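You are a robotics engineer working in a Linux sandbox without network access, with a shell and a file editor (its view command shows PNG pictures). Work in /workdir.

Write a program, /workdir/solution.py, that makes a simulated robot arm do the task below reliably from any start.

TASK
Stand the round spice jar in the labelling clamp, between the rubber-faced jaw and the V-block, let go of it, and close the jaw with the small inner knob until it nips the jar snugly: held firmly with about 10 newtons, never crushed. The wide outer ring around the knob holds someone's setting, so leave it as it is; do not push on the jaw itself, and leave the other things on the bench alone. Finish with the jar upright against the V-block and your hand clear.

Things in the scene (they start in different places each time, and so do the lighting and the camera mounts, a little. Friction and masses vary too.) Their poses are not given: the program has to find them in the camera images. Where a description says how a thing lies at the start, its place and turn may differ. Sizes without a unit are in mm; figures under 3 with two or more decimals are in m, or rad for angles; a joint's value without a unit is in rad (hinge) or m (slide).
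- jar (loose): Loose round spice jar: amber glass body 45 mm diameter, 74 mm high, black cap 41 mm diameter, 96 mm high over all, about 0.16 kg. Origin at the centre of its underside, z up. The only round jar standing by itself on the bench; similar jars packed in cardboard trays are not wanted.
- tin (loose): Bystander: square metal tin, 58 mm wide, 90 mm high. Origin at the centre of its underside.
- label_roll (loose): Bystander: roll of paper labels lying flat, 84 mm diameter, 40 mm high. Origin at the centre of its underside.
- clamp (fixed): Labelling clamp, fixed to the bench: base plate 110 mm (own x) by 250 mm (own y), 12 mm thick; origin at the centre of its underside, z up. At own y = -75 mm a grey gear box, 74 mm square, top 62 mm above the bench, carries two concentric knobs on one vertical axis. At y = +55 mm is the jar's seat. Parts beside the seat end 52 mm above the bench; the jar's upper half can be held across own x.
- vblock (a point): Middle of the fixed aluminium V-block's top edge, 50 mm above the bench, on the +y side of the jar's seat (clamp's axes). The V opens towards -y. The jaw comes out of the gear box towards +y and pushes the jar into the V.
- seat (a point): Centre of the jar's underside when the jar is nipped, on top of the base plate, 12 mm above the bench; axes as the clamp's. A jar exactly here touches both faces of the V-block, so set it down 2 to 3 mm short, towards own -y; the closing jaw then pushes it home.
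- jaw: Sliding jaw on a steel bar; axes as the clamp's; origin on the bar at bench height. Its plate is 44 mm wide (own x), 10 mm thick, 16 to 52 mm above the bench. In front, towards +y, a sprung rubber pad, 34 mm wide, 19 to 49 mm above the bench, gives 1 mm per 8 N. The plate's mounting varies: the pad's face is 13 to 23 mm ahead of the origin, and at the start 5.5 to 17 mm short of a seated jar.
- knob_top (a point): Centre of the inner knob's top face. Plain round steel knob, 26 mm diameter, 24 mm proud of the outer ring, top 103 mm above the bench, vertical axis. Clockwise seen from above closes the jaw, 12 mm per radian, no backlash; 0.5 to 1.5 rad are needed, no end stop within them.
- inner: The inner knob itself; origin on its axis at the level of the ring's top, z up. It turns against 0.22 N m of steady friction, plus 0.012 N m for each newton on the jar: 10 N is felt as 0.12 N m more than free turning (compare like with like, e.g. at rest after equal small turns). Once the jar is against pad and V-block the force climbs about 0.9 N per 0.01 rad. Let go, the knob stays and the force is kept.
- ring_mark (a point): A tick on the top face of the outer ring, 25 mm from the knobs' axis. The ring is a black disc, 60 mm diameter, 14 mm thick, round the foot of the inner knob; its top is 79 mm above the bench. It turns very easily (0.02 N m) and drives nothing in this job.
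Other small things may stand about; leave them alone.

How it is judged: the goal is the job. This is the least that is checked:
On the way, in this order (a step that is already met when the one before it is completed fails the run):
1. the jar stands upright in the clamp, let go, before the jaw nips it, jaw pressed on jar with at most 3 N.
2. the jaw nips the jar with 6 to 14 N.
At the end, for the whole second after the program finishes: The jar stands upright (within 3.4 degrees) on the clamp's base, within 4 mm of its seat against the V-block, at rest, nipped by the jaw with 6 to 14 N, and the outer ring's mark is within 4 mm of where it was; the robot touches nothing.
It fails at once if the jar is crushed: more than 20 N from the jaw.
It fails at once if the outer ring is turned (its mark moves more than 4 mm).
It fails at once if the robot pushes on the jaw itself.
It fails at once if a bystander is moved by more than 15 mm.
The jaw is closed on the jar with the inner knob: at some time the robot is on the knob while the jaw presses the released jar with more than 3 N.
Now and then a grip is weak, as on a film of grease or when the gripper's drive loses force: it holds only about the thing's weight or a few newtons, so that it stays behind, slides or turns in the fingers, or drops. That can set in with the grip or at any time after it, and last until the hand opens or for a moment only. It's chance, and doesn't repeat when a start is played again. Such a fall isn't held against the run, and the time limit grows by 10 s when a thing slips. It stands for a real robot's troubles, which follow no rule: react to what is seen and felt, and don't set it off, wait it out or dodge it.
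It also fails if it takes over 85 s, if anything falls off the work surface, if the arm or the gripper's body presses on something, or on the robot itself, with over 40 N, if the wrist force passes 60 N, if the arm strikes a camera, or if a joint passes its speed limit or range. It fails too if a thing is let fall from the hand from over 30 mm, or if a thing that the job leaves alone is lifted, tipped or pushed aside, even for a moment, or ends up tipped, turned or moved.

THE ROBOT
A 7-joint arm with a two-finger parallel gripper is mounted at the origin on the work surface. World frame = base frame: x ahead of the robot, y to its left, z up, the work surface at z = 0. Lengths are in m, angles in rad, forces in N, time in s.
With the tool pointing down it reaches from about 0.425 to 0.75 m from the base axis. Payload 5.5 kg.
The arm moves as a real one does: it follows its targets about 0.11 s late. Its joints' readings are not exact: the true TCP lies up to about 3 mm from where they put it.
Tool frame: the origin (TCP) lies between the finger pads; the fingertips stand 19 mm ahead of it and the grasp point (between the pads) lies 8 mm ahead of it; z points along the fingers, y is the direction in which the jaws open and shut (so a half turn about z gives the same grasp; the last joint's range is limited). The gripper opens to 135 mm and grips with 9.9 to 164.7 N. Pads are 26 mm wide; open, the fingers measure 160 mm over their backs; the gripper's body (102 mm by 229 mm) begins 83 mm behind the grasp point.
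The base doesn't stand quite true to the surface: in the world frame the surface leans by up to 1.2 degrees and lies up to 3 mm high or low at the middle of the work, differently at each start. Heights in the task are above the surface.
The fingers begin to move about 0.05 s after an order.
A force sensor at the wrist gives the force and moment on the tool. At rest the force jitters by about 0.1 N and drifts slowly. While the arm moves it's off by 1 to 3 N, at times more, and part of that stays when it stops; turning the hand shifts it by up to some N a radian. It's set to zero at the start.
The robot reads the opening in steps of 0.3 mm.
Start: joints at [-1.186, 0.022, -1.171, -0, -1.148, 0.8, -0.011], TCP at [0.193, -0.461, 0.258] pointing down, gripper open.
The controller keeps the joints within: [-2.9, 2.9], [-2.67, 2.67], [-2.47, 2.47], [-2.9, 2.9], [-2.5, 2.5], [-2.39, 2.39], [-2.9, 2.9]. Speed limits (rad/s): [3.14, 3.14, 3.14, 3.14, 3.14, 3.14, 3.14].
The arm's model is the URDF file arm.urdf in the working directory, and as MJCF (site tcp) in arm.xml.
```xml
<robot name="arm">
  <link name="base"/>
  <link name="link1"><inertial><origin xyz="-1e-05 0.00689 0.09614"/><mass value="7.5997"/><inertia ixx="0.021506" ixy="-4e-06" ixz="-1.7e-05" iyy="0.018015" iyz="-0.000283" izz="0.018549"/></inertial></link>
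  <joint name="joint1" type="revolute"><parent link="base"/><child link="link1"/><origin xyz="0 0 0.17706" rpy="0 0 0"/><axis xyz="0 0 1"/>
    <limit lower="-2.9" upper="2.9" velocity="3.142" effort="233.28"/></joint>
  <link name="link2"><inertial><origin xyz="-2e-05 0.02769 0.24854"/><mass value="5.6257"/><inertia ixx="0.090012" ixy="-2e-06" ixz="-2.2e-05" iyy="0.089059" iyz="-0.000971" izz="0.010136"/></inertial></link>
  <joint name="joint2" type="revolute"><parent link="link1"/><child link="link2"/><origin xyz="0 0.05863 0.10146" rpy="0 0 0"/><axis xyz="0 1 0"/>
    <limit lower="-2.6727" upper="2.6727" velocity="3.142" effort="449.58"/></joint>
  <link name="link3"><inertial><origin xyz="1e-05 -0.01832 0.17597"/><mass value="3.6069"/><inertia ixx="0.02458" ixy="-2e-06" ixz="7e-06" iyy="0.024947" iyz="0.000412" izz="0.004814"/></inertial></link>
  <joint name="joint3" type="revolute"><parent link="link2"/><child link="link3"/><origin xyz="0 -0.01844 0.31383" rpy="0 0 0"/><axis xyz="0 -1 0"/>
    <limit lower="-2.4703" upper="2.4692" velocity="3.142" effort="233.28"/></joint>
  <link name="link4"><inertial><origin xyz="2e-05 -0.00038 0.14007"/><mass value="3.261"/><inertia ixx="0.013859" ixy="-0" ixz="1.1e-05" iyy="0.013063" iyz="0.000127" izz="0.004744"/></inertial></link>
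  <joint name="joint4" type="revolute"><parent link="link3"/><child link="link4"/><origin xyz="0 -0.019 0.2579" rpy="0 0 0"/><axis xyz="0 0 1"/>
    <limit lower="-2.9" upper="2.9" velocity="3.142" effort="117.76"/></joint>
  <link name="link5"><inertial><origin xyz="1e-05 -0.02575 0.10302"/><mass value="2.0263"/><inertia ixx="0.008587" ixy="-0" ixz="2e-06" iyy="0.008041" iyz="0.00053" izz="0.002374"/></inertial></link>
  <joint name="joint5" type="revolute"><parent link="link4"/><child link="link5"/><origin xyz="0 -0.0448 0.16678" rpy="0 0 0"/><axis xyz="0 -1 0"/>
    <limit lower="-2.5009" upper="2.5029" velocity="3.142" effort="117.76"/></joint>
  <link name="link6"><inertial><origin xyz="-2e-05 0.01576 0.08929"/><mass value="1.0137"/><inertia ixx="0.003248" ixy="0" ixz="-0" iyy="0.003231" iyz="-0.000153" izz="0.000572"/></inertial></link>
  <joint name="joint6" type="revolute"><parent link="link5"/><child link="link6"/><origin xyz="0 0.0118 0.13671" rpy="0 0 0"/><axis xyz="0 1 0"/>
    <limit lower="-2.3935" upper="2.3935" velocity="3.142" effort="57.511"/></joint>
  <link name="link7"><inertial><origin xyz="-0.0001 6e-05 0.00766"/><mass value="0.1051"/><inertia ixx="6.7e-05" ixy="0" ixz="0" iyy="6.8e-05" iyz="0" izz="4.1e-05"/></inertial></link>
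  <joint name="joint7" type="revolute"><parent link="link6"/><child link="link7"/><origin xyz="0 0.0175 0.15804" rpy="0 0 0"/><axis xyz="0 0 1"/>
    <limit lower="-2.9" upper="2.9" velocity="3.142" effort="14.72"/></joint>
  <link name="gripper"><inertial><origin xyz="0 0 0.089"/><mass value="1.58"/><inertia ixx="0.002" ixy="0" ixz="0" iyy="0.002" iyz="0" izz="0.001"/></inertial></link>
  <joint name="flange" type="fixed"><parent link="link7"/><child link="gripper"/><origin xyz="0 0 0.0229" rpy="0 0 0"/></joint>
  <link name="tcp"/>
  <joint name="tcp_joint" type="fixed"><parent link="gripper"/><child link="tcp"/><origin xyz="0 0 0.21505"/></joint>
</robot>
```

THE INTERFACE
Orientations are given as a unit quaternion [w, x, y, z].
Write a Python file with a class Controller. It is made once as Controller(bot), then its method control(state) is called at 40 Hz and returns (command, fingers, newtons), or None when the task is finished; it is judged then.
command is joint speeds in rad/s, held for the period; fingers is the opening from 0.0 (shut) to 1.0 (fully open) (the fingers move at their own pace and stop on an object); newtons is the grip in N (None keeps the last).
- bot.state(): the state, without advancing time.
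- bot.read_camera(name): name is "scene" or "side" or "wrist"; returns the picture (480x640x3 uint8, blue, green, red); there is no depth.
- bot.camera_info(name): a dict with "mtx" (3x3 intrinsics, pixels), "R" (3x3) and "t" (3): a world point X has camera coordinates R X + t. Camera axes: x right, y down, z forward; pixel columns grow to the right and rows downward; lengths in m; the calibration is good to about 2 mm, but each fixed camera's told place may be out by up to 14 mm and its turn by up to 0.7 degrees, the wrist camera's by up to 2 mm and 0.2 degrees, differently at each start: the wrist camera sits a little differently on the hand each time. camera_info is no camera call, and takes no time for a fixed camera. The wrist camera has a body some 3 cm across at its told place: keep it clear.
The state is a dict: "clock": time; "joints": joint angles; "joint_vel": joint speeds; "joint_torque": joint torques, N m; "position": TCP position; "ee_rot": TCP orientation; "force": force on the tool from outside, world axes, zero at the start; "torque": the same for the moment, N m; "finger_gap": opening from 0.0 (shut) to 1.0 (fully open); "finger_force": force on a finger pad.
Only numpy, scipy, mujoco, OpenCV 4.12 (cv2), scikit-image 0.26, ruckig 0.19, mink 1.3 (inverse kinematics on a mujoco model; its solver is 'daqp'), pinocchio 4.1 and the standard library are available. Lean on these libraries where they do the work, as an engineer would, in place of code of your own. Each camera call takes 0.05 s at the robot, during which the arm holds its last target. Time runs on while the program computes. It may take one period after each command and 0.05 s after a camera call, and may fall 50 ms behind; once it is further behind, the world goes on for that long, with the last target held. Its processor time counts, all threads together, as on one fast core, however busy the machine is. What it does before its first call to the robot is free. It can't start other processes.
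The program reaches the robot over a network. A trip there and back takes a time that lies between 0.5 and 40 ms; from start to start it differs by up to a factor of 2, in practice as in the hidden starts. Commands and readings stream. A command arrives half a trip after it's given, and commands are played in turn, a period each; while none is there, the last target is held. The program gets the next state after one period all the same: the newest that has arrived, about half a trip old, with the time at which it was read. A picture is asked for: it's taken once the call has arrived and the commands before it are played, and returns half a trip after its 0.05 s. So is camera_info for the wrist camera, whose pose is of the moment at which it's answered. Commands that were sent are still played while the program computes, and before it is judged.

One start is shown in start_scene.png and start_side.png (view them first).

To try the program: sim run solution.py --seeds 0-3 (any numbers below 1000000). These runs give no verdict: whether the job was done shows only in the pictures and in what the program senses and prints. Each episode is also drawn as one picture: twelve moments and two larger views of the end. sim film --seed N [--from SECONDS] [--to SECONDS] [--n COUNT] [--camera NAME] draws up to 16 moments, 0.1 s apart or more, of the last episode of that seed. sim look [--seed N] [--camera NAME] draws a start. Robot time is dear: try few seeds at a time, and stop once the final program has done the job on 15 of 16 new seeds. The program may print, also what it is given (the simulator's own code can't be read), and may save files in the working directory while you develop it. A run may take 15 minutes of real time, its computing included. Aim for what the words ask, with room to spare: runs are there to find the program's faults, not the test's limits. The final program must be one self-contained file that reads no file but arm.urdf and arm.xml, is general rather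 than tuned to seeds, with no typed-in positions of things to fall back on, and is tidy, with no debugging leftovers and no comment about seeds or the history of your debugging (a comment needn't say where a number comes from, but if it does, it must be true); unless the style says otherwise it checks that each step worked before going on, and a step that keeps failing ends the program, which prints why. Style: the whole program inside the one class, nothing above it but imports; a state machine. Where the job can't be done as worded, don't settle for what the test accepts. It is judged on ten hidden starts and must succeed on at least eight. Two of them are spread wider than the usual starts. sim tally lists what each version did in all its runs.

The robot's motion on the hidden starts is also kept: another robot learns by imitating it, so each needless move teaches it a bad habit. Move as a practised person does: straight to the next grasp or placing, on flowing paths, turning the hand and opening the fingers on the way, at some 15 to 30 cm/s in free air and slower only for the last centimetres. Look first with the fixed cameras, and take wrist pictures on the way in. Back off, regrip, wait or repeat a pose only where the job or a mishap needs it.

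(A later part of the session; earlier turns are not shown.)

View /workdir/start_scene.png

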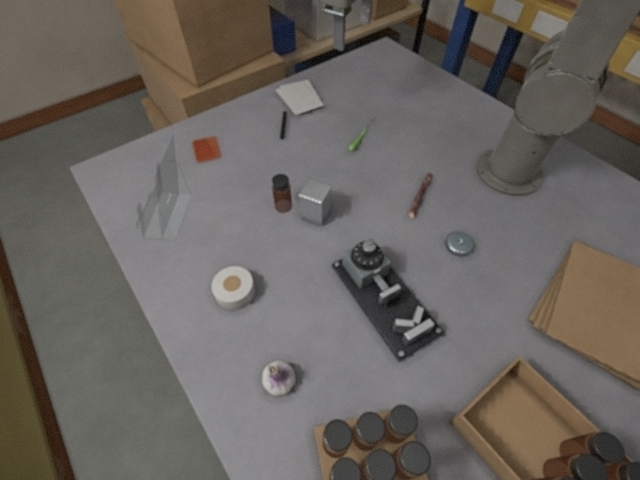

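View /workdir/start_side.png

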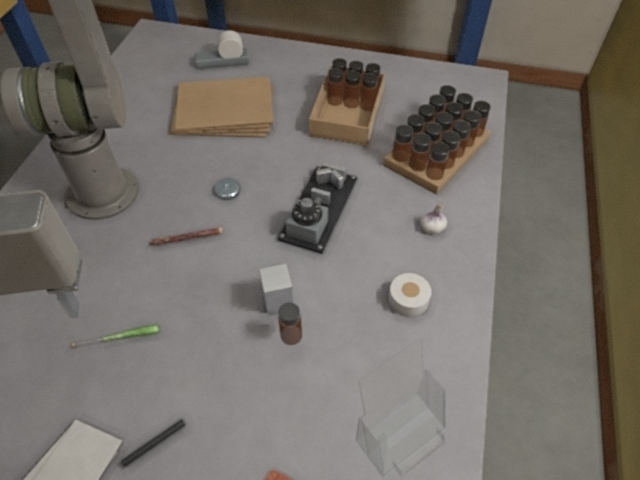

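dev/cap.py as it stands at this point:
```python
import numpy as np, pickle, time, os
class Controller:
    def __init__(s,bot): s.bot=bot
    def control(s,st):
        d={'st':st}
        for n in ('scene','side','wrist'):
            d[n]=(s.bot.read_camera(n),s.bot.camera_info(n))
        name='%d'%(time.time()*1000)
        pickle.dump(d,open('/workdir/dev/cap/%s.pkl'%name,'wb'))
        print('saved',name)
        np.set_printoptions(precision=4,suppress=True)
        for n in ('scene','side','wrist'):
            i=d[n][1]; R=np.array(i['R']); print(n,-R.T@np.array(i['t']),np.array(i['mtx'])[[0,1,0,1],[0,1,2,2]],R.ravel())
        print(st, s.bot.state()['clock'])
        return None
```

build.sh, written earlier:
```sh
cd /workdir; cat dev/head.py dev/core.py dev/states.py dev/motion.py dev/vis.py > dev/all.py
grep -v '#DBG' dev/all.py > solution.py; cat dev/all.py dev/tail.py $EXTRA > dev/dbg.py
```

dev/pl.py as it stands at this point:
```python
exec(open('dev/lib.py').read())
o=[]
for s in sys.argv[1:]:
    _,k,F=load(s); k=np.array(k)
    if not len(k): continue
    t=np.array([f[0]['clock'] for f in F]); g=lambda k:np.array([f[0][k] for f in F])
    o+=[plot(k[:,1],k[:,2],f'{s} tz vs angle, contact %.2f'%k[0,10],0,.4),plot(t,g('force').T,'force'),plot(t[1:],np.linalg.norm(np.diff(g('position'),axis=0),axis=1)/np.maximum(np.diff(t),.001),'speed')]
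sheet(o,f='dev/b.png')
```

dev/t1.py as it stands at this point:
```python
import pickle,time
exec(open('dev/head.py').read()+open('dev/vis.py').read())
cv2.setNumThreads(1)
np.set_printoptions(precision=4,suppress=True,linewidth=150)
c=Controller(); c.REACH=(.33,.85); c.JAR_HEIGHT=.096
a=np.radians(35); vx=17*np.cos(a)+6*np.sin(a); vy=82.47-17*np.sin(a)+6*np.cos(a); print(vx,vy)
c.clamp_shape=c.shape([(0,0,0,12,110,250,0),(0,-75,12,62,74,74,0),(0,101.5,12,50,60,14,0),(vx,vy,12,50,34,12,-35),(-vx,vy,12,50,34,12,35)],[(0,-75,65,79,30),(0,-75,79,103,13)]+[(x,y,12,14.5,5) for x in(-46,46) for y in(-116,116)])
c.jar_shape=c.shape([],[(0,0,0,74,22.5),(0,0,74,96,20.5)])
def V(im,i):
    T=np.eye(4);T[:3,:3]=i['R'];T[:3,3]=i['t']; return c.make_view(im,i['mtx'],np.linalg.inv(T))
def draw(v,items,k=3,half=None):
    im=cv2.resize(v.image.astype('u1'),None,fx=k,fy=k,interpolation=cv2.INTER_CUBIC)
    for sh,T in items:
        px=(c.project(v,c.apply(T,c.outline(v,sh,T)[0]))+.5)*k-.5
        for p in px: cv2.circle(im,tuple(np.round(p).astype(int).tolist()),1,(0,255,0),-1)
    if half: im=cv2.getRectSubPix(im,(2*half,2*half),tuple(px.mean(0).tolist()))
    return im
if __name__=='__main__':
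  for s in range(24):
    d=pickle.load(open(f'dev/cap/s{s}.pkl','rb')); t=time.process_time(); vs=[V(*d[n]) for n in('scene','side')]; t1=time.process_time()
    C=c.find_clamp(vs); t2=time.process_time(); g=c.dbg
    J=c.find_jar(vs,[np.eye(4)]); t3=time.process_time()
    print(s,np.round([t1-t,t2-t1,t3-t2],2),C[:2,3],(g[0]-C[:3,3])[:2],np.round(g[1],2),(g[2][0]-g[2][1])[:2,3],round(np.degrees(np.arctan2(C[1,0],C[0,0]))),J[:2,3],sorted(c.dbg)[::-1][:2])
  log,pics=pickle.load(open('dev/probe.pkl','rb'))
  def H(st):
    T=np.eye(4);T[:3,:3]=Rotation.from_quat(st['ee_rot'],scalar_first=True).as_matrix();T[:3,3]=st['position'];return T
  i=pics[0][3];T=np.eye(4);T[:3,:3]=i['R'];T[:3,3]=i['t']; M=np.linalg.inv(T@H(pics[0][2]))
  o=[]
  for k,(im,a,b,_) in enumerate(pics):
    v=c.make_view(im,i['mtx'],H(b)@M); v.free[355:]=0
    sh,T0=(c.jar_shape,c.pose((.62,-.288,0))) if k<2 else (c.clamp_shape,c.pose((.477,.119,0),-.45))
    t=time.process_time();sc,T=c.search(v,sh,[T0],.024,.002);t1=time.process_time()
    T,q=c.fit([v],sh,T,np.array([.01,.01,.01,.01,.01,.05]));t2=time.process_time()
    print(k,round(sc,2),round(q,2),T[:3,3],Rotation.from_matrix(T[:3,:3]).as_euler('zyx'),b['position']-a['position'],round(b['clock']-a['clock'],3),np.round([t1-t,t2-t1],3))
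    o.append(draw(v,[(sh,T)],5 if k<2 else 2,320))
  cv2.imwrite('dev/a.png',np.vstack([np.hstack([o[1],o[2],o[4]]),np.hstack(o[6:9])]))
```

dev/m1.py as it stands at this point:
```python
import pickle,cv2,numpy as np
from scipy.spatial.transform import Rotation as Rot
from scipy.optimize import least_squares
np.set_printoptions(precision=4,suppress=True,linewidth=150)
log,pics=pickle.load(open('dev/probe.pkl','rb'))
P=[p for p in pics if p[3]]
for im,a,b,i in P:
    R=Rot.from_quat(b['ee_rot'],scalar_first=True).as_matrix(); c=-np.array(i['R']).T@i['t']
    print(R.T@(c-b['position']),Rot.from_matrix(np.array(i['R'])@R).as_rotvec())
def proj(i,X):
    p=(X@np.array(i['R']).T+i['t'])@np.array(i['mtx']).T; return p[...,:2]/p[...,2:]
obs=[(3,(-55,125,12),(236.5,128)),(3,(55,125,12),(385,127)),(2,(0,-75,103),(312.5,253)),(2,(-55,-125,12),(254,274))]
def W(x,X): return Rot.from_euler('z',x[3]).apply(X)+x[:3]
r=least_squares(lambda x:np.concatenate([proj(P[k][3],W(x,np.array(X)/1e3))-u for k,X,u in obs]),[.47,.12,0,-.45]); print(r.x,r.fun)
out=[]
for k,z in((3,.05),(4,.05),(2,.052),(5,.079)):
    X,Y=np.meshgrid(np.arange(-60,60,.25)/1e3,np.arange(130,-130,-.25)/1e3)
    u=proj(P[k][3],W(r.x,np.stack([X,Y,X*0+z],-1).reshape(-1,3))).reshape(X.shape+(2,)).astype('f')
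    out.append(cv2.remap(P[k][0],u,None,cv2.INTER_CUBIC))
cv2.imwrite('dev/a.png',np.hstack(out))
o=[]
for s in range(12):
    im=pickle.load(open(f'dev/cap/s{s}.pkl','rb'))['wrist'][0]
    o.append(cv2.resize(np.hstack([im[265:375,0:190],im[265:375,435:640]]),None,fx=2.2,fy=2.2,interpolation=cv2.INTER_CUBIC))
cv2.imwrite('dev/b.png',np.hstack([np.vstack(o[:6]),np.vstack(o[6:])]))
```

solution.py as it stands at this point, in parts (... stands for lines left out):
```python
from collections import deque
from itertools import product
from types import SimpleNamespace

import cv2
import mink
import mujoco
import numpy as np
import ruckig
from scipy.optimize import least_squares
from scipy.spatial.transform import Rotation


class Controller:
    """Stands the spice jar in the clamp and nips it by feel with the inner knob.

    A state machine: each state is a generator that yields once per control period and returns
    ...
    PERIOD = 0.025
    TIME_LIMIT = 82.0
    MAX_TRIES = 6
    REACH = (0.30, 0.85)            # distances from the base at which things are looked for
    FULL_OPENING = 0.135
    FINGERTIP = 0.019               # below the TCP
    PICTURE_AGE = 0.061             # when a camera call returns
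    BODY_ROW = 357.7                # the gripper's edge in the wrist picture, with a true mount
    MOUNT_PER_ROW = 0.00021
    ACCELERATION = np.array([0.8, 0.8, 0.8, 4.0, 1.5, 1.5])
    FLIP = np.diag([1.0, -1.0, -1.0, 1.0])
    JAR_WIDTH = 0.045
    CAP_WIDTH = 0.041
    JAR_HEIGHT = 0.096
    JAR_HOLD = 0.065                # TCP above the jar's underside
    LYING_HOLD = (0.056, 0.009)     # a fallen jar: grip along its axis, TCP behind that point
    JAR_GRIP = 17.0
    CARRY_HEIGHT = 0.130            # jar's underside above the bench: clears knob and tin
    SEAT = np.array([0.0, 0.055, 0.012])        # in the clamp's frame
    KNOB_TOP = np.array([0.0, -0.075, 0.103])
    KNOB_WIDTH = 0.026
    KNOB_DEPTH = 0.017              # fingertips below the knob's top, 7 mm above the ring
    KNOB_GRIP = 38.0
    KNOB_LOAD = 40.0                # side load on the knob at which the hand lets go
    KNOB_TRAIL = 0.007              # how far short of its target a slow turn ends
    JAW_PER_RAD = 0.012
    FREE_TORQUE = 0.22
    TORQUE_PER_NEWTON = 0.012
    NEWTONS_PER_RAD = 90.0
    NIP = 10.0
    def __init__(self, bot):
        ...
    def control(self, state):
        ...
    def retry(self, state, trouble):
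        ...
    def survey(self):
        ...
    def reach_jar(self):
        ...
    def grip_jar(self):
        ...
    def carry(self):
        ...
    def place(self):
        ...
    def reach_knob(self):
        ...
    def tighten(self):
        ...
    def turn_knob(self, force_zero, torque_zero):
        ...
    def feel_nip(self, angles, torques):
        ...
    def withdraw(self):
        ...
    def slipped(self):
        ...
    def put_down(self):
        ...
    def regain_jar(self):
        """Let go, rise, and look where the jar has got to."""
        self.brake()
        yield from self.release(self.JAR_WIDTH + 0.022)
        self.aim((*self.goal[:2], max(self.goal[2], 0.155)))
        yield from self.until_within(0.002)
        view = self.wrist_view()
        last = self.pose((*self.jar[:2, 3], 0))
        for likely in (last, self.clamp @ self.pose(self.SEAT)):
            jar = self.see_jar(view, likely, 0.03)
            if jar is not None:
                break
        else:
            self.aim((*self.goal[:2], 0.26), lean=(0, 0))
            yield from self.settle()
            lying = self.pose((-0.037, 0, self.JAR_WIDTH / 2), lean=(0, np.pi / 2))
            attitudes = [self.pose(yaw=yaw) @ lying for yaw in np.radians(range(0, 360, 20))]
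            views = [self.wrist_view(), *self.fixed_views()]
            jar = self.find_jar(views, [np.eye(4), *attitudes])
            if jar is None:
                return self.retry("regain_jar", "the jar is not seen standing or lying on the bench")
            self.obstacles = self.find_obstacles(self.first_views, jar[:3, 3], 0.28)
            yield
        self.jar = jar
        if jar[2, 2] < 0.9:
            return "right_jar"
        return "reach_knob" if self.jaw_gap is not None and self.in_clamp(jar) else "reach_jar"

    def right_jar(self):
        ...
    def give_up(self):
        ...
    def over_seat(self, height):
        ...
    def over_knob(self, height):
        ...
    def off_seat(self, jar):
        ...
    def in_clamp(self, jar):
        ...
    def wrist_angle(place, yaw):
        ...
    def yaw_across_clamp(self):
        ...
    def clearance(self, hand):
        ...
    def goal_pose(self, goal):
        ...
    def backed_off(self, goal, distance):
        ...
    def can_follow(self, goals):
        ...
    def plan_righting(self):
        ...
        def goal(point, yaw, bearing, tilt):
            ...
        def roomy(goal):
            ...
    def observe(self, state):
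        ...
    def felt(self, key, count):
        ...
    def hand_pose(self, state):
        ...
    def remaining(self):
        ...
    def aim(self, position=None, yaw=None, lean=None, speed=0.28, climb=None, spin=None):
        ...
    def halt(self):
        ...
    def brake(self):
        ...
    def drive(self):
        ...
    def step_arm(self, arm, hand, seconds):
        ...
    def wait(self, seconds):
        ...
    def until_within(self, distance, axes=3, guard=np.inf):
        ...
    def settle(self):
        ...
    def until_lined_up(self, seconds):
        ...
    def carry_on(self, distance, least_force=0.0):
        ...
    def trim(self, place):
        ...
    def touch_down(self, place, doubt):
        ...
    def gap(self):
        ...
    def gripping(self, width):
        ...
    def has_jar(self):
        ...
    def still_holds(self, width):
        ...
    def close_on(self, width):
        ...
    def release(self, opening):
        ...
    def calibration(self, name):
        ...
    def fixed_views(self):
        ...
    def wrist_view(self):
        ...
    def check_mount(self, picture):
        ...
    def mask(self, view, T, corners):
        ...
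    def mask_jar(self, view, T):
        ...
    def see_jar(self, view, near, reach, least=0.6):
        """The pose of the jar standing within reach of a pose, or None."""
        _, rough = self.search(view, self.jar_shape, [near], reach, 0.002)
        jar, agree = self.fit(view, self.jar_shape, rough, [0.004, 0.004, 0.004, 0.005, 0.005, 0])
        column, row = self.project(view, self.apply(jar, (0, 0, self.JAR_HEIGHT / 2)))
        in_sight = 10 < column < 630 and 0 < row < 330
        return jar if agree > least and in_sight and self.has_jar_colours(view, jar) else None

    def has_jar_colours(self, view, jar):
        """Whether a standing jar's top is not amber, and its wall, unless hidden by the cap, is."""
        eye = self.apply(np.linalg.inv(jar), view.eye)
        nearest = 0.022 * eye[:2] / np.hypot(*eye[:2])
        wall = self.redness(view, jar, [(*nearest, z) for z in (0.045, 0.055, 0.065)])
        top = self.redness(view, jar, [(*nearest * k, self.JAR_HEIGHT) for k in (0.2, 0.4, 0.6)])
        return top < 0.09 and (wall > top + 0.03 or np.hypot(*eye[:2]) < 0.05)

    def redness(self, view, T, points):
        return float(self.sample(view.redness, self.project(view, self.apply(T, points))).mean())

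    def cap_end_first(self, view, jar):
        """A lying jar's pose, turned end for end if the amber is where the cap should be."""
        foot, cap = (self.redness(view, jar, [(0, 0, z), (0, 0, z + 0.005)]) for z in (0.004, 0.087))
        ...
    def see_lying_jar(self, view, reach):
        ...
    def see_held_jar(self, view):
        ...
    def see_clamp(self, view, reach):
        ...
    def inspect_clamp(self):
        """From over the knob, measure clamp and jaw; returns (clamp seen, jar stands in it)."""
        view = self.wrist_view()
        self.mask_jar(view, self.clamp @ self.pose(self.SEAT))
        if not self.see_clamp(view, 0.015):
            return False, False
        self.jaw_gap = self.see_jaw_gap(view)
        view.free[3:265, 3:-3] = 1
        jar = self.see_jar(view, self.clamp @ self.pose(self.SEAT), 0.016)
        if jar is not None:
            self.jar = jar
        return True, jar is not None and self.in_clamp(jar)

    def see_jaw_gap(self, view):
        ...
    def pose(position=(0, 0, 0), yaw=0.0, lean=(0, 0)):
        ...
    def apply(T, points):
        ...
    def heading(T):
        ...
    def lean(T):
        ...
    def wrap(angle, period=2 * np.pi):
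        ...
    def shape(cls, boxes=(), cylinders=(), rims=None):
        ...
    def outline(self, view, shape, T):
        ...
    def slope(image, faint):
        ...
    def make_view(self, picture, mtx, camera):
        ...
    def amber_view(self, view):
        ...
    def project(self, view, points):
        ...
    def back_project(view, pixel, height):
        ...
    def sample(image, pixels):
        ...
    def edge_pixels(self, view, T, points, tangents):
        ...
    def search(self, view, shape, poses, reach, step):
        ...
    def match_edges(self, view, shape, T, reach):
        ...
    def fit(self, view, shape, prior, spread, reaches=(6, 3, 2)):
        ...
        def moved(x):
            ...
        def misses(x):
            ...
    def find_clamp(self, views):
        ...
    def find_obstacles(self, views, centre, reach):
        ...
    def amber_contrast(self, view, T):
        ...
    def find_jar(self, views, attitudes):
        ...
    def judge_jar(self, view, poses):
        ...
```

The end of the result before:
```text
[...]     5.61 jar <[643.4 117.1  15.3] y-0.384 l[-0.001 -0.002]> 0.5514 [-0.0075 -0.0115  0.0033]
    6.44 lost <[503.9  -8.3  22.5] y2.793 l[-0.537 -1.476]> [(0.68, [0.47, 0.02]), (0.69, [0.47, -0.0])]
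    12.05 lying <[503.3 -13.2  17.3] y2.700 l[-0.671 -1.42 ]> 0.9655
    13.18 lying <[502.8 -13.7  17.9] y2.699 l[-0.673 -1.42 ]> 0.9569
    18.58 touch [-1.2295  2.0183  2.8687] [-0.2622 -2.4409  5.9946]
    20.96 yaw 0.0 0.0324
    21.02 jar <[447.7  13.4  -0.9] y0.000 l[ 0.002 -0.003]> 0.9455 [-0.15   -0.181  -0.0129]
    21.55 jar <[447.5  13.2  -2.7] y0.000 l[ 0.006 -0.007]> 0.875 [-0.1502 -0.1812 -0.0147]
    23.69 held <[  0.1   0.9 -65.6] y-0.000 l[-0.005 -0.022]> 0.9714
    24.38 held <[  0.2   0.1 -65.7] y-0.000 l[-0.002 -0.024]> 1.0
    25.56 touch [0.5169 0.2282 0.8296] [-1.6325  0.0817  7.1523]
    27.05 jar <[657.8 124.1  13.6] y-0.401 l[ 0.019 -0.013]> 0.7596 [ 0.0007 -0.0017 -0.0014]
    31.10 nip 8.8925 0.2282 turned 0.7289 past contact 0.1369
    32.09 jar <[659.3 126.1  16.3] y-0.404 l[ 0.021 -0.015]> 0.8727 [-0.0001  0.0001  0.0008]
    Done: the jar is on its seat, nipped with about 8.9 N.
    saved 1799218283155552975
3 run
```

```bash
cd /workdir; python3 - <<'E'
exec(open('dev/lib.py').read())
o=[]
for s in(16,18):
    N,_,F=load(s); L=[n for n in N if n[0]=='lost']; o+=[draw(view(n),n[7]) for n in L]
    c=Controller(Bot(s)); next(c.survey()); c.jar=L[0][7][0][1]; c.obstacles=c.find_obstacles(c.first_views,c.jar[:3,3],.28); print(c.obstacles[[0,-2,-1]])
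    c.arm.update(F[-1][0]['joints']); c.goal=F[-1][1].copy(); c.planned=c.goal.copy()
    cl,cf=c.clearance,c.can_follow; R=[]
    c.clearance=lambda h:(R.append('c%.0f'%(cl(h)*1e3)),cl(h))[1]; c.can_follow=lambda g:(R.append((len(g),cf(g))),cf(g))[1]
    print(c.plan_righting(),R[:120])
sheet(o)
E
```

View /workdir/dev/a.png

```text
[[ 0.627  0.     0.053  0.08 ]
 [ 0.513 -0.191  0.041  0.09 ]
 [ 0.793 -0.11   0.042  0.04 ]]
None ['c-33', 'c-33', 'c-33', 'c-31', 'c-31', 'c-31', 'c-36', 'c-36', 'c-36', 'c-32', 'c-32', 'c-32', 'c-34', 'c-34', 'c-34']
[[ 0.613  0.026  0.053  0.08 ]
 [ 0.621 -0.37   0.041  0.09 ]
 [ 0.811 -0.102  0.042  0.04 ]]
None ['c6', 'c6', 'c6', 'c20', 'c22', 'c32', (1, False), 'c20', 'c22', 'c32', (1, False), 'c20', 'c22', 'c32', (1, False), 'c-11', 'c-11', 'c-11', 'c23', 'c24', 'c40', (1, False), 'c23', 'c24', 'c40', (1, False), 'c23', 'c24', 'c40', (1, False), 'c27', 'c28', 'c47', (1, False), 'c27', 'c28', 'c47', (1, True), 'c-27', 'c-27', 'c-27', 'c-27', 'c-27', 'c-27', 'c-27', 'c-27', 'c-27', 'c-27', 'c-27', 'c-27', 'c-27', 'c-27', 'c-27', 'c-27', 'c-27', 'c-27', 'c-27', 'c-30', 'c-27', 'c-27', 'c-27', 'c-40', 'c-27', 'c-27', 'c27', 'c28', 'c47', (1, False)]
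```

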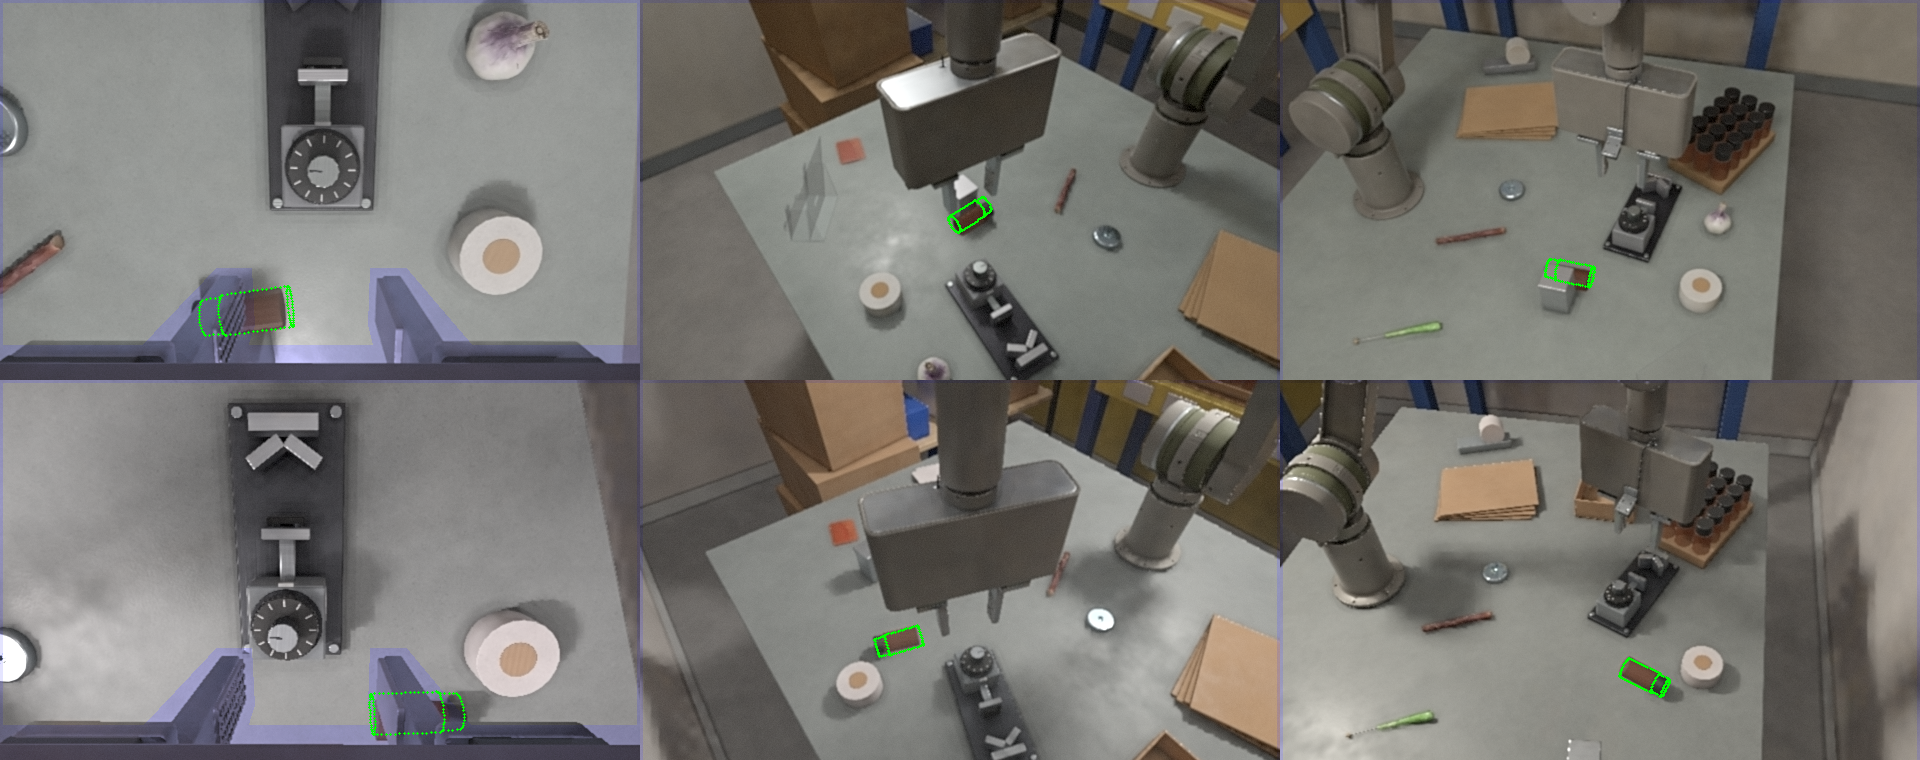

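```bash
cd /workdir; python3 - <<'E'
exec(open('dev/ed.py').read())
sub('dev/head.py',"from scipy.optimize import least_squares\n","")
f='dev/motion.py'
between(f,"        column, row = self.project","    def redness",'''        column, row = self.project(view, self.apply(jar, (0, 0, self.JAR_HEIGHT / 2)))
        if agree < least or not (10 < column < 630 and 0 < row < 330):
            return None
        # The cap must be on top; a doubtful outline must also have an amber wall.
        eye = self.apply(np.linalg.inv(jar), view.eye)[:2]
        nearest = 0.022 * eye / np.linalg.norm(eye)
        wall = self.redness(view, jar, [(*nearest, z) for z in (0.045, 0.055, 0.065)])
        top = self.redness(view, jar, [(*nearest * k, self.JAR_HEIGHT) for k in (0.2, 0.4, 0.6)])
        wall_hidden = np.linalg.norm(eye) < 0.05
        return jar if top < 0.09 and (agree > 0.78 or wall > top + 0.025 or wall_hidden) else None

''')
sub(f,"        self.mask_jar(view, self.clamp @ self.pose(self.SEAT))\n","        with_jar = view.free.copy()\n        self.mask_jar(view, self.clamp @ self.pose(self.SEAT))\n")
sub(f,"        view.free[3:265, 3:-3] = 1\n","        view.free = with_jar\n")
f='dev/states.py'
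sub(f,"        last = self.pose((*self.jar[:2, 3], 0))\n","        last = self.jar if self.jar[2, 2] > 0.9 else self.pose((*self.jar[:2, 3], 0))\n")
E
sh dev/build.sh; wc -l solution.py; awk 'length>100{print FILENAME":"FNR": "length}' solution.py; sed -n 1,470p solution.py
```

```bash
cd /workdir; sim run dev/cap.py --seeds 24-63 > dev/o.txt; OMP_NUM_THREADS=1 python3 - <<'E'
import re,os
for s,n in re.findall(r'seed (\d+):.*?saved (\d+)',open('dev/o.txt').read(),re.S): os.rename(f'dev/cap/{n}.pkl',f'dev/cap/s{s}.pkl')
exec(open('dev/lib.py').read())
for s in range(24,64):
    c=Controller(Bot(s)); v=c.fixed_views(); C=c.clamp=c.find_clamp(v); g=c.dbg; J=c.find_jar(v,[np.eye(4)])
    flip=np.mean([c.search(x,c.clamp_shape,[C@c.pose(yaw=np.pi)],.042,.003)[0] for x in v])
    other=max([d[0] for d in c.dbg if np.linalg.norm(d[1]-J[:2,3])>.06]+[0])
    print(s,C[:2,3],round(np.degrees(c.heading(C))),'%.2f flip %.2f'%(np.mean(g[1]),flip),J[:2,3],max(c.dbg)[0],other)
E
```

```text
1127 solution.py
solution.py:388: 101
solution.py:430: 102
solution.py:525: 102
solution.py:626: 102
solution.py:639: 101
solution.py:725: 102
solution.py:765: 101
solution.py:797: 104
solution.py:1107: 102
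from collections import deque
from itertools import product
from types import SimpleNamespace

import cv2
import mink
import mujoco
import numpy as np
import ruckig
from scipy.spatial.transform import Rotation


class Controller:
    """Stands the spice jar in the clamp and nips it by feel with the inner knob.

    A state machine: each state is a generator that yields once per control period and returns
    the next state's name. Things are located by fitting their known edges to the pictures.
    The hand frame is the tool frame turned over: z up, x towards the wrist camera.
    """

    PERIOD = 0.025
    TIME_LIMIT = 82.0
    MAX_TRIES = 6
    REACH = (0.30, 0.85)            # distances from the base at which things are looked for
    FULL_OPENING = 0.135
    FINGERTIP = 0.019               # below the TCP
    PICTURE_AGE = 0.061             # when a camera call returns
    BODY_ROW = 357.7                # the gripper's edge in the wrist picture, with a true mount
    MOUNT_PER_ROW = 0.00021
    ACCELERATION = np.array([0.8, 0.8, 0.8, 4.0, 1.5, 1.5])
    FLIP = np.diag([1.0, -1.0, -1.0, 1.0])

    JAR_WIDTH = 0.045
    CAP_WIDTH = 0.041
    JAR_HEIGHT = 0.096
    JAR_HOLD = 0.065                # TCP above the jar's underside
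    LYING_HOLD = (0.056, 0.009)     # a fallen jar: grip along its axis, TCP behind that point
    JAR_GRIP = 17.0
    CARRY_HEIGHT = 0.130            # jar's underside above the bench: clears knob and tin

    SEAT = np.array([0.0, 0.055, 0.012])        # in the clamp's frame
    KNOB_TOP = np.array([0.0, -0.075, 0.103])
    KNOB_WIDTH = 0.026
    KNOB_DEPTH = 0.017              # fingertips below the knob's top, 7 mm above the ring
    KNOB_GRIP = 38.0
    KNOB_LOAD = 40.0                # side load on the knob at which the hand lets go
    KNOB_TRAIL = 0.007              # how far short of its target a slow turn ends
    JAW_PER_RAD = 0.012
    FREE_TORQUE = 0.22
    TORQUE_PER_NEWTON = 0.012
    NEWTONS_PER_RAD = 90.0
    NIP = 10.0

    def __init__(self, bot):
        cv2.setNumThreads(1)
        self.bot = bot
        jar = [(0, 0, 0, 74, 22.3), (0, 0, 74, 96, 20)]
        self.jar_shape = self.shape(
            cylinders=jar, rims=[(0, 0, 0, 22.3), (0, 0, 74, 22.3), (0, 0, 96, 19.9)])
        self.glass_shape = self.shape(cylinders=jar, rims=[(0, 0, 0, 22.3), (0, 0, 75, 20)])
        self.tin_shape = self.shape(boxes=[(0, 0, 0, 90, 58, 58, 0)])
        self.roll_shape = self.shape(cylinders=[(0, 0, 0, 40, 42)],
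                                     rims=[(0, 0, 0, 42), (0, 0, 40, 42)])
        screws = [(x, y) for x in (-46, 46) for y in (-116, 116)]
        self.clamp_shape = self.shape(
            boxes=[(0, 0, 0, 12, 110, 250, 0), (0, -75, 12, 62, 74, 74, 0),     # plate, gear box
                   (0, 101.5, 12, 50, 60, 14, 0),                               # V-block
                   (17.4, 77.6, 12, 50, 34, 12, -35), (-17.4, 77.6, 12, 50, 34, 12, 35)],
            cylinders=[(0, -75, 62, 64.5, 34), (0, -75, 65, 79, 29.8),          # flange, ring
                       (0, -75, 79, 103, 12.8),                                 # knob
                       *[(x, y, 12, 14.5, 4.8) for x, y in screws]],
            rims=[(0, -75, 62, 34), (0, -75, 79, 29.6), (0, -75, 103, 12.8),
                  *[(x, y, 14.5, 4.8) for x, y in screws]])
        self.jaw_shape = self.shape(boxes=[(0, -14.7, 16, 52, 44, 10, 0)])      # y = 0: pad's face

        model = mujoco.MjModel.from_xml_path("arm.xml")
        self.arm = mink.Configuration(model)
        self.tcp_task = mink.FrameTask("tcp", "site", position_cost=1.0, orientation_cost=0.5)
        self.posture_task = mink.PostureTask(model, cost=0.002 * np.array([0, 1, 1, 2, 1, 1, 0]))
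        self.limits = [mink.ConfigurationLimit(model, min_distance_from_limits=0.05),
                       mink.VelocityLimit(model, {f"joint{i}": 2.4 for i in range(1, 8)})]

        self.now = bot.state()
        self.trace = deque([self.now], maxlen=80)
        self.arm.update(self.now["joints"])
        self.posture_task.set_target(self.now["joints"])
        hand = self.hand_pose(self.now)
        self.wrist_mtx, camera = self.calibration("wrist")
        self.mount = np.linalg.inv(hand) @ camera
        self.mount_checked = False

        # The goal is x, y, z, yaw and two lean angles. x and y keep in step; the rest run freely.
        self.goal = np.array([*hand[:3, 3], self.heading(hand), 0.0, 0.0])
        self.planned = self.goal.copy()
        self.planners = []
        for axes, timing in (([0, 1], ruckig.Synchronization.Phase),
                             ([2, 3, 4, 5], ruckig.Synchronization.No)):
            order = ruckig.InputParameter(len(axes))
            order.synchronization = timing
            order.max_acceleration = self.ACCELERATION[axes]
            order.max_jerk = 8 * self.ACCELERATION[axes]
            self.planners.append((axes, ruckig.Ruckig(len(axes), self.PERIOD), order,
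                                  ruckig.OutputParameter(len(axes))))
        self.rates = np.full(6, 0.1)
        self.rest_offset = np.zeros(3)  # from the hand's target to where it comes to rest
        self.opening, self.grip = self.FULL_OPENING, self.JAR_GRIP

        self.jar = self.clamp = None    # poses in the world
        self.first_views = None         # the fixed cameras' pictures before the arm moved
        self.free_spot = None           # where the jar stood at first
        self.obstacles = None           # rows of x, y, radius, height
        self.gripped = None             # the jar's pose in the hand as it was gripped
        self.held = None                # the same, as last seen
        self.jaw_gap = None             # from the pad to a seated jar
        self.free_torque = self.FREE_TORQUE
        self.nip = 0.0
        self.tries = {}
        self.states = {state.__name__: state for state in (
            self.survey, self.reach_jar, self.grip_jar, self.carry, self.place, self.reach_knob,
            self.tighten, self.withdraw,
            self.slipped, self.put_down, self.regain_jar, self.right_jar, self.give_up)}
        self.running = self.survey()

    def control(self, state):
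        self.observe(state)
        if state["clock"] > self.TIME_LIMIT:
            print("Stopped: out of time.")
            return None
        while True:
            try:
                next(self.running)
                return self.drive(), self.opening / self.FULL_OPENING, self.grip
            except StopIteration as finished:
                if finished.value == "end":
                    return None
                self.running = self.states[finished.value]()

    def retry(self, state, trouble):
        """The state that deals with a trouble, unless that trouble keeps coming back."""
        self.tries[trouble] = self.tries.get(trouble, 0) + 1
        if self.tries[trouble] >= self.MAX_TRIES:
            print(f"Giving up: {trouble}, {self.MAX_TRIES} times.")
            return "give_up"
        print(f"{self.now['clock']:.1f} s: {trouble}; trying again.")
        return state

    # ------------------------------------------------------------------ states

    def survey(self):
        """Find the jar, the clamp and what stands near the jar with the fixed cameras."""
        views = self.first_views = self.fixed_views()
        self.clamp = self.find_clamp(views)
        self.jar = self.find_jar(views, [np.eye(4)])
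        if self.clamp is None or self.jar is None:
            return self.retry("survey", "the fixed cameras do not show both jar and clamp")
        self.free_spot = self.jar[:3, 3]
        self.obstacles = self.find_obstacles(views, self.jar[:3, 3], 0.12)
        yield
        return "reach_jar"

    def reach_jar(self):
        """Swoop to just above the jar, correcting by a wrist picture on the way."""
        above = (0, 0, self.JAR_HEIGHT + self.FINGERTIP + 0.025)
        place = self.apply(self.jar, (0, 0, self.JAR_HOLD))
        yaws = [self.yaw_across_clamp() + 0.2 * k for k in sorted(range(-15, 16), key=abs)]
        yaw = max((yaw for yaw in yaws if abs(self.wrist_angle(place, yaw)) < 2.75),
                  key=lambda yaw: min(self.clearance(self.pose(place, yaw)), 0.015))
        self.opening, self.grip = self.JAR_WIDTH + 0.022, self.JAR_GRIP
        self.aim(self.apply(self.jar, above), yaw, (0, 0))
        yield from self.until_within(0.065)
        jar = self.see_jar(self.wrist_view(), self.jar, 0.04, least=0.45)
        if jar is None:
            return self.retry("regain_jar", "the wrist camera does not show the jar")
        self.jar = jar
        self.aim(self.apply(jar, above))
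        yield from self.until_lined_up(0.35)
        return "grip_jar"

    def grip_jar(self):
        """Go down around the jar, with a last look at it, and close the fingers."""
        hold = (0, 0, self.JAR_HOLD)
        self.aim(self.apply(self.jar, hold), speed=0.2)
        yield from self.until_within(0.035)
        jar = self.see_jar(self.wrist_view(), self.jar, 0.008)
        if jar is None:
            return self.retry("regain_jar", "the jar is not between the fingers")
        self.jar = jar
        self.aim(self.apply(jar, hold), speed=0.12)
        if not (yield from self.until_within(0.0003, guard=12)):
            return self.retry("regain_jar", "the hand met something on its way to the jar")
        yield from self.settle()
        if not (yield from self.close_on(self.JAR_WIDTH)):
            return self.retry("regain_jar", "the fingers did not close on the jar")
        hand = self.hand_pose(self.now)
        self.rest_offset = np.clip(hand[:3, 3] - self.planned[:3], -0.001, 0.001)
        self.gripped = self.pose((np.linalg.inv(hand) @ self.jar)[:3, 3])
        self.held = self.gripped.copy()
        return "carry"

    def carry(self):
        """Lift the jar over the knob to just above its seat, watching that it comes along."""
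        top = self.CARRY_HEIGHT - self.held[2, 3]
        self.aim((*self.goal[:2], top))
        if not (yield from self.carry_on(0.055, least_force=0.75 * self.grip)):
            return "slipped"
        self.aim(yaw=self.yaw_across_clamp())
        self.aim((*self.over_seat(0)[:2], top), climb=0.28)
        onward = self.remaining()[:3] * (1, 1, 0)
        onward /= max(np.linalg.norm(onward), 0.02)
        for distance, reach in ((0.08, 0.03), (0.001, 0.012)):
            if not (yield from self.carry_on(distance)):
                return "slipped"
            view = self.wrist_view()
            if not (self.has_jar() and self.see_held_jar(view)):
                return "slipped"
            seen = self.see_clamp(view, reach)
            if seen and self.jaw_gap is None:
                self.jaw_gap = self.see_jaw_gap(view)
            swing = self.lean(self.pose(yaw=self.goal[3]) @ self.held)
            self.aim(lean=-swing if np.linalg.norm(swing) > 0.06 else (0, 0))
            # Arrive a little short: the joints follow a small last step better than a step back.
            self.aim(self.over_seat(0.053) - 0.002 * onward, climb=0.2)
        if not seen:
            return self.retry("carry", "the wrist camera does not show the clamp")
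        return "place"

    def place(self):
        """Lower the jar between jaw and V-block until the base plate is felt, and let go."""
        entry, width = self.over_seat(0.044), self.gap()
        self.aim(entry, speed=0.1, climb=0.04)
        for _ in self.wait(1.0):
            yield
            lined_up = self.trim(entry) < 0.0008 and np.linalg.norm(self.remaining()[:2]) < 0.0005
            if lined_up or not self.still_holds(width):
                break
        height = yield from self.touch_down(self.over_seat(0), 0.006)
        if not self.still_holds(width):
            print(f"{self.now['clock']:.1f} s: the jar slipped as it was lowered.")
            yield from self.wait(0.3)
            if self.has_jar() and self.see_held_jar(self.wrist_view()):
                if self.goal[2] > self.over_seat(0)[2] + 0.005:
                    yield from self.touch_down(self.over_seat(0), 0.006)
        elif height > 0.03:
            return self.retry("carry", "the jar caught on the clamp")
        yield from self.release(self.JAR_WIDTH + 0.02)
        return "reach_knob"

    def reach_knob(self):
        """Hop over to the knob, winding the wrist back on the way, and check the jar."""
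        self.aim((*self.goal[:2], self.over_knob(0.035)[2]))
        yield from self.until_within(0.04)
        self.aim(self.over_knob(0.035), lean=(0, 0), speed=0.22, climb=0.2)
        yield from self.until_within(0.1, axes=2)
        turn = (0.017 if self.jaw_gap is None else self.jaw_gap) / self.JAW_PER_RAD + 0.4
        wind_back = max(0.0, self.wrist_angle(self.goal, self.goal[3]) + turn - 2.8)
        self.aim(yaw=self.goal[3] + wind_back, speed=0.22, climb=0.2)
        yield from self.until_within(0.04, axes=2)
        self.opening = self.KNOB_WIDTH + 0.018
        self.aim(self.over_knob(0.022), speed=0.22)
        while np.linalg.norm(self.remaining()[:3]) > 0.0005 or abs(self.remaining()[3]) > 0.005:
            yield
        seen, standing = self.inspect_clamp()
        if not seen:
            return self.retry("reach_knob", "the wrist camera does not show the knob")
        if not standing:
            return self.retry("regain_jar", "the jar does not stand in the clamp")
        self.aim(self.over_knob(0), speed=0.08)
        if not (yield from self.until_within(0.0002, guard=8)):
            return self.retry("reach_knob", "the hand met something on its way to the knob")
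        yield from self.settle()
        return "tighten"

    def tighten(self):
        """Grip the knob and turn until its torque has risen by the nip's share."""
        self.grip = 10.0
        if not (yield from self.close_on(self.KNOB_WIDTH)):
            yield from self.release(self.KNOB_WIDTH + 0.018)
            return self.retry("reach_knob", "the fingers did not close on the knob")
        untouched = [s for s in self.trace if s["finger_gap"] * self.FULL_OPENING > 0.032][-8:]
        force_zero, torque_zero = (np.mean([s[key] for s in untouched], axis=0)
                                   for key in ("force", "torque"))
        self.grip = self.KNOB_GRIP
        # A slightly raised target keeps the arm from settling its weight onto the knob.
        self.aim(self.goal[:3] + (0, 0, 0.0005))
        trouble = yield from self.turn_knob(force_zero, torque_zero)
        self.brake()
        yield from self.release(self.KNOB_WIDTH + 0.018)
        return self.retry("reach_knob", trouble) if trouble else "withdraw"

    def turn_knob(self, force_zero, torque_zero):
        """Turn briskly up to the jar, then slowly into the nip; returns what went wrong, if any."""
        start = self.goal[3]
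        contact = (self.jaw_gap or 0.0) / self.JAW_PER_RAD
        furthest = end = 1.7 if self.jaw_gap is None else max(contact, 0) + 0.3
        slowest = 0.06 if contact < 0.05 and self.jaw_gap is not None else 0.13
        angles, torques, resting = np.empty(0), np.empty(0), 0
        while resting < 7:
            hand = self.hand_pose(self.now)
            angles = np.append(angles, self.wrap(start - self.heading(hand)))
            torques = np.append(torques, (self.now["torque"] - torque_zero) @ hand[:3, 2])
            if len(angles) > 12 and angles[-4] > 0.02 and torques[-4:].mean() < 0.13:
                return "the knob slipped in the fingers"
            if np.linalg.norm(self.felt("force", 2) - force_zero) > self.KNOB_LOAD:
                return "the hand bears too hard on the knob"
            if self.arm.q[6] > 2.83:
                return "the wrist ran out of turn"
            if resting < 4:
                self.feel_nip(angles, torques)
            ordered = start - self.planned[3]
            if not resting:
                rising = self.nip > (4 if angles[-1] > contact - 0.2 else 8)
                nipped = angles[-6:].mean() + (self.NIP - self.nip) / self.NEWTONS_PER_RAD
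                end = max(nipped + self.KNOB_TRAIL, ordered) if rising else furthest
            if resting or end - ordered < 0.002:
                resting += 1
            self.aim(yaw=start - end, spin=np.clip(2.5 * (contact - 0.03 - ordered), slowest, 0.7))
            yield
        return None if self.nip > self.NIP - 3 else "the nip was not felt"

    def feel_nip(self, angles, torques):
        """The force on the jar: the latest torque, less that of free turning a little earlier."""
        free = (angles > 0.04) & (angles > angles[-1] - 0.45) & (angles < angles[-1] - 0.14)
        if free.sum() >= 10:
            self.free_torque = np.clip(np.median(torques[free]),
                                       self.FREE_TORQUE - 0.06, self.FREE_TORQUE + 0.06)
        self.nip = (torques[-6:].mean() - self.free_torque) / self.TORQUE_PER_NEWTON

    def withdraw(self):
        """Lift the hand clear and see that the jar is seated with the jaw against it."""
        self.aim(self.over_knob(0.07), speed=0.2)
        yield from self.settle()
        _, standing = self.inspect_clamp()
        if not standing or np.linalg.norm(self.off_seat(self.jar)[:2]) > 0.004:
            print("Stopped: the knob has tightened, but the jar is not seen on its seat.")
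        elif self.jaw_gap is not None and self.jaw_gap > 0:
            return self.retry("reach_knob", "the jaw is still short of the jar")
        else:
            print(f"Done: the jar is on its seat, nipped with about {self.nip:.1f} N.")
        return "end"

    # ------------------------------------------------------------------ states after a mishap

    def slipped(self):
        """Stop, and feel and see what is left of the hold on the jar."""
        self.brake()
        yield from self.settle()
        yield from self.wait(0.1)
        seen = self.has_jar() and self.see_held_jar(self.wrist_view())
        if not self.has_jar():
            return self.retry("regain_jar", "the jar slipped out of the fingers")
        if seen and np.linalg.norm(self.goal[:2] - self.jar[:2, 3]) > 0.015:
            return self.retry("carry", "the jar slid in the fingers")
        return self.retry("put_down", "the jar is badly held")

    def put_down(self):
        """Stand a badly held jar back where it was taken from, if it has left, and let go."""
        place = self.jar[:3, 3] - self.apply(self.pose(yaw=self.goal[3]), self.held[:3, 3])
        if np.linalg.norm(place[:2] - self.goal[:2]) > 0.015:
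            self.aim((*self.goal[:2], place[2] + self.CARRY_HEIGHT + 0.03))
            yield from self.until_within(0.03)
            self.aim((*place[:2], self.goal[2]), lean=(0, 0))
            yield from self.until_lined_up(0.2)
        if self.goal[2] > place[2] + 0.005:
            yield from self.touch_down(place, 0.009)
        yield from self.release(self.JAR_WIDTH + 0.022)
        return "grip_jar"

    def regain_jar(self):
        """Let go, rise, and look where the jar has got to."""
        self.brake()
        yield from self.release(self.JAR_WIDTH + 0.022)
        self.aim((*self.goal[:2], max(self.goal[2], 0.155)))
        yield from self.until_within(0.002)
        view = self.wrist_view()
        last = self.jar if self.jar[2, 2] > 0.9 else self.pose((*self.jar[:2, 3], 0))
        for likely in (last, self.clamp @ self.pose(self.SEAT)):
            jar = self.see_jar(view, likely, 0.03)
            if jar is not None:
                break
        else:
            self.aim((*self.goal[:2], 0.26), lean=(0, 0))
            yield from self.settle()
            lying = self.pose((-0.037, 0, self.JAR_WIDTH / 2), lean=(0, np.pi / 2))
            attitudes = [self.pose(yaw=yaw) @ lying for yaw in np.radians(range(0, 360, 20))]
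            views = [self.wrist_view(), *self.fixed_views()]
            jar = self.find_jar(views, [np.eye(4), *attitudes])
            if jar is None:
                return self.retry("regain_jar", "the jar is not seen standing or lying on the bench")
            self.obstacles = self.find_obstacles(self.first_views, jar[:3, 3], 0.28)
            yield
        self.jar = jar
        if jar[2, 2] < 0.9:
            return "right_jar"
        return "reach_knob" if self.jaw_gap is not None and self.in_clamp(jar) else "reach_jar"

    def right_jar(self):
        """Take a fallen jar with the hand leant towards its cap, and stand it on the bench."""
        for distance, reach in ((0.14, 0.04), (0.07, 0.015)):
            plan = self.plan_righting()
            if plan is None:
                print("Giving up: the jar lies where the hand cannot take it safely.")
                return "give_up"
            take, stand = plan
            self.aim((*self.backed_off(take, distance)[:2], self.goal[2]), take[3], take[4:])
            yield from self.until_lined_up(0.3)
            self.aim(self.backed_off(take, distance))
            yield from self.settle()
            jar = self.see_lying_jar(self.wrist_view(), reach)
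            if jar is None:
                return self.retry("regain_jar", "the fallen jar is not where it was")
            self.jar = jar
        take, stand = self.plan_righting() or plan
        self.grip = 1.5 * self.JAR_GRIP
        self.aim(take[:3], take[3], take[4:], speed=0.1)
        reached = yield from self.until_within(0.0003, guard=10)
        yield from self.settle()
        if not (reached and (yield from self.close_on(self.JAR_WIDTH))):
            return self.retry("regain_jar", "the fingers missed the fallen jar")
        self.aim((*take[:2], 0.18))
        yield from self.until_within(0.05)
        self.aim((*stand[:2], 0.18), stand[3], stand[4:], climb=0.2)
        yield from self.until_lined_up(0.2)
        yield from self.touch_down(stand[:3], 0.009)
        stood = self.has_jar()
        yield from self.release(self.JAR_WIDTH + 0.022)
        self.aim(self.backed_off(stand, 0.05) + (0, 0, 0.07))
        yield from self.until_within(0.02)
        if not stood:
            return self.retry("regain_jar", "the fallen jar slipped out of the fingers")
        self.jar = self.pose(self.backed_off(stand, -self.LYING_HOLD[1]) - (0, 0, self.LYING_HOLD[0]))
        self.aim(self.apply(self.jar, (0, 0, 0.16)), lean=(0, 0))
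        yield from self.until_lined_up(0.3)
        return "reach_jar"

    def give_up(self):
        """Stop, lifting the hand clear unless it holds the jar."""
        self.brake()
        if not self.has_jar():
            yield from self.release(max(self.opening, self.gap()))
            self.aim((*self.goal[:2], max(self.goal[2], 0.16)))
        yield from self.settle()
        return "end"

    # ------------------------------------------------------------------ places

    def over_seat(self, height):
        """TCP position that holds the jar at a height over the spot just short of its seat."""
        short = 0.003 if (self.jaw_gap or 0) < 0.008 else 0.0036
        underside = self.apply(self.clamp, self.SEAT + (0, -short, height))
        hand = self.pose(yaw=self.goal[3], lean=self.goal[4:])
        return underside - self.apply(hand, self.held[:3, 3])

    def over_knob(self, height):
        """TCP position at a height over the grip on the knob."""
        place = self.KNOB_TOP + (0, 0, self.FINGERTIP - self.KNOB_DEPTH + height)
        return self.apply(self.clamp, place) - self.rest_offset

    def off_seat(self, jar):
        return self.apply(np.linalg.inv(self.clamp), jar[:3, 3]) - self.SEAT

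    def in_clamp(self, jar):
        """Whether a jar stands where the jaw will push it home."""
        x, y, z = self.off_seat(jar)
        return abs(x) < 0.005 and -0.018 < y < 0.003 and abs(z) < 0.008 and jar[2, 2] > 0.995

    @staticmethod
    def wrist_angle(place, yaw):
        """Roughly the last joint's angle for an upright hand at a place."""
        return np.arctan2(place[1], place[0]) + np.pi - yaw
```

```text
24 [ 0.602 -0.014] 1 0.47 flip 0.23 [ 0.579 -0.427] 0.76 0.29
25 [ 0.558 -0.045] -7 0.51 flip 0.24 [ 0.585 -0.34 ] 0.75 0.26
26 [0.501 0.105] 11 0.47 flip 0.22 [ 0.619 -0.257] 0.79 0.22
27 [0.563 0.051] -9 0.47 flip 0.23 [ 0.65 -0.28] 0.81 0.27
28 [0.489 0.105] -24 0.43 flip 0.19 [ 0.588 -0.356] 0.77 0.25
29 [0.556 0.035] -13 0.50 flip 0.25 [ 0.636 -0.234] 0.78 0.3
30 [0.501 0.018] 4 0.45 flip 0.24 [ 0.619 -0.179] 0.8 0.25
31 [ 0.598 -0.037] -1 0.46 flip 0.22 [ 0.631 -0.316] 0.82 0.29
32 [0.63  0.062] -9 0.50 flip 0.23 [ 0.478 -0.08 ] 0.81 0.26
33 [0.48  0.044] -13 0.41 flip 0.18 [ 0.527 -0.233] 0.73 0.23
34 [0.548 0.132] 9 0.43 flip 0.22 [ 0.518 -0.225] 0.75 0.3
35 [0.443 0.132] 23 0.45 flip 0.21 [ 0.413 -0.145] 0.84 0.28
36 [0.504 0.084] -5 0.49 flip 0.22 [ 0.565 -0.326] 0.78 0.32
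37 [0.49  0.085] 10 0.45 flip 0.18 [ 0.538 -0.47 ] 0.75 0.24
38 [0.568 0.126] 7 0.49 flip 0.26 [ 0.434 -0.307] 0.79 0.44
39 [0.541 0.127] -9 0.44 flip 0.25 [ 0.479 -0.108] 0.75 0.21
40 [0.554 0.079] -23 0.50 flip 0.23 [ 0.516 -0.181] 0.81 0.33
41 [0.61  0.088] 17 0.52 flip 0.25 [ 0.426 -0.099] 0.8 0.33
42 [0.545 0.07 ] 11 0.46 flip 0.23 [ 0.625 -0.278] 0.82 0.22
43 [0.54  0.005] 17 0.47 flip 0.20 [ 0.504 -0.273] 0.77 0.35
44 [ 0.542 -0.026] 23 0.47 flip 0.19 [ 0.543 -0.22 ] 0.72 0.33
45 [0.555 0.039] 16 0.48 flip 0.20 [ 0.445 -0.256] 0.82 0.25
46 [0.594 0.109] 7 0.43 flip 0.22 [ 0.52  -0.279] 0.8 0.36
47 [0.519 0.011] -21 0.47 flip 0.23 [ 0.504 -0.285] 0.61 0.45
48 [0.645 0.027] 10 0.48 flip 0.23 [ 0.486 -0.198] 0.81 0.23
49 [0.444 0.131] 7 0.41 flip 0.21 [ 0.644 -0.266] 0.74 0.39
50 [0.569 0.089] 24 0.45 flip 0.21 [ 0.482 -0.412] 0.77 0.42
51 [0.504 0.076] -15 0.45 flip 0.20 [ 0.395 -0.243] 0.81 0.26
52 [0.643 0.051] -25 0.50 flip 0.21 [ 0.653 -0.296] 0.76 0.19
53 [0.527 0.127] 22 0.47 flip 0.25 [ 0.505 -0.075] 0.81 0.29
54 [ 0.423 -0.011] 4 0.46 flip 0.20 [ 0.56  -0.086] 0.8 0.28
55 [0.585 0.142] -13 0.46 flip 0.21 [ 0.369 -0.218] 0.73 0.45
56 [0.682 0.03 ] 11 0.50 flip 0.24 [ 0.632 -0.294] 0.75 0.21
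57 [ 0.631 -0.009] -9 0.48 flip 0.24 [ 0.494 -0.209] 0.81 0.27
58 [0.535 0.021] -15 0.47 flip 0.21 [ 0.427 -0.135] 0.84 0.29
59 [0.449 0.085] -6 0.43 flip 0.24 [ 0.523 -0.171] 0.81 0.34
60 [ 0.468 -0.016] 25 0.43 flip 0.21 [ 0.595 -0.222] 0.74 0.24
61 [0.489 0.047] 11 0.46 flip 0.22 [ 0.522 -0.246] 0.73 0.36
62 [0.599 0.105] -9 0.39 flip 0.25 [ 0.383 -0.261] 0.82 0.24
63 [0.546 0.082] 1 0.45 flip 0.25 [ 0.587 -0.361] 0.78 0.34
```

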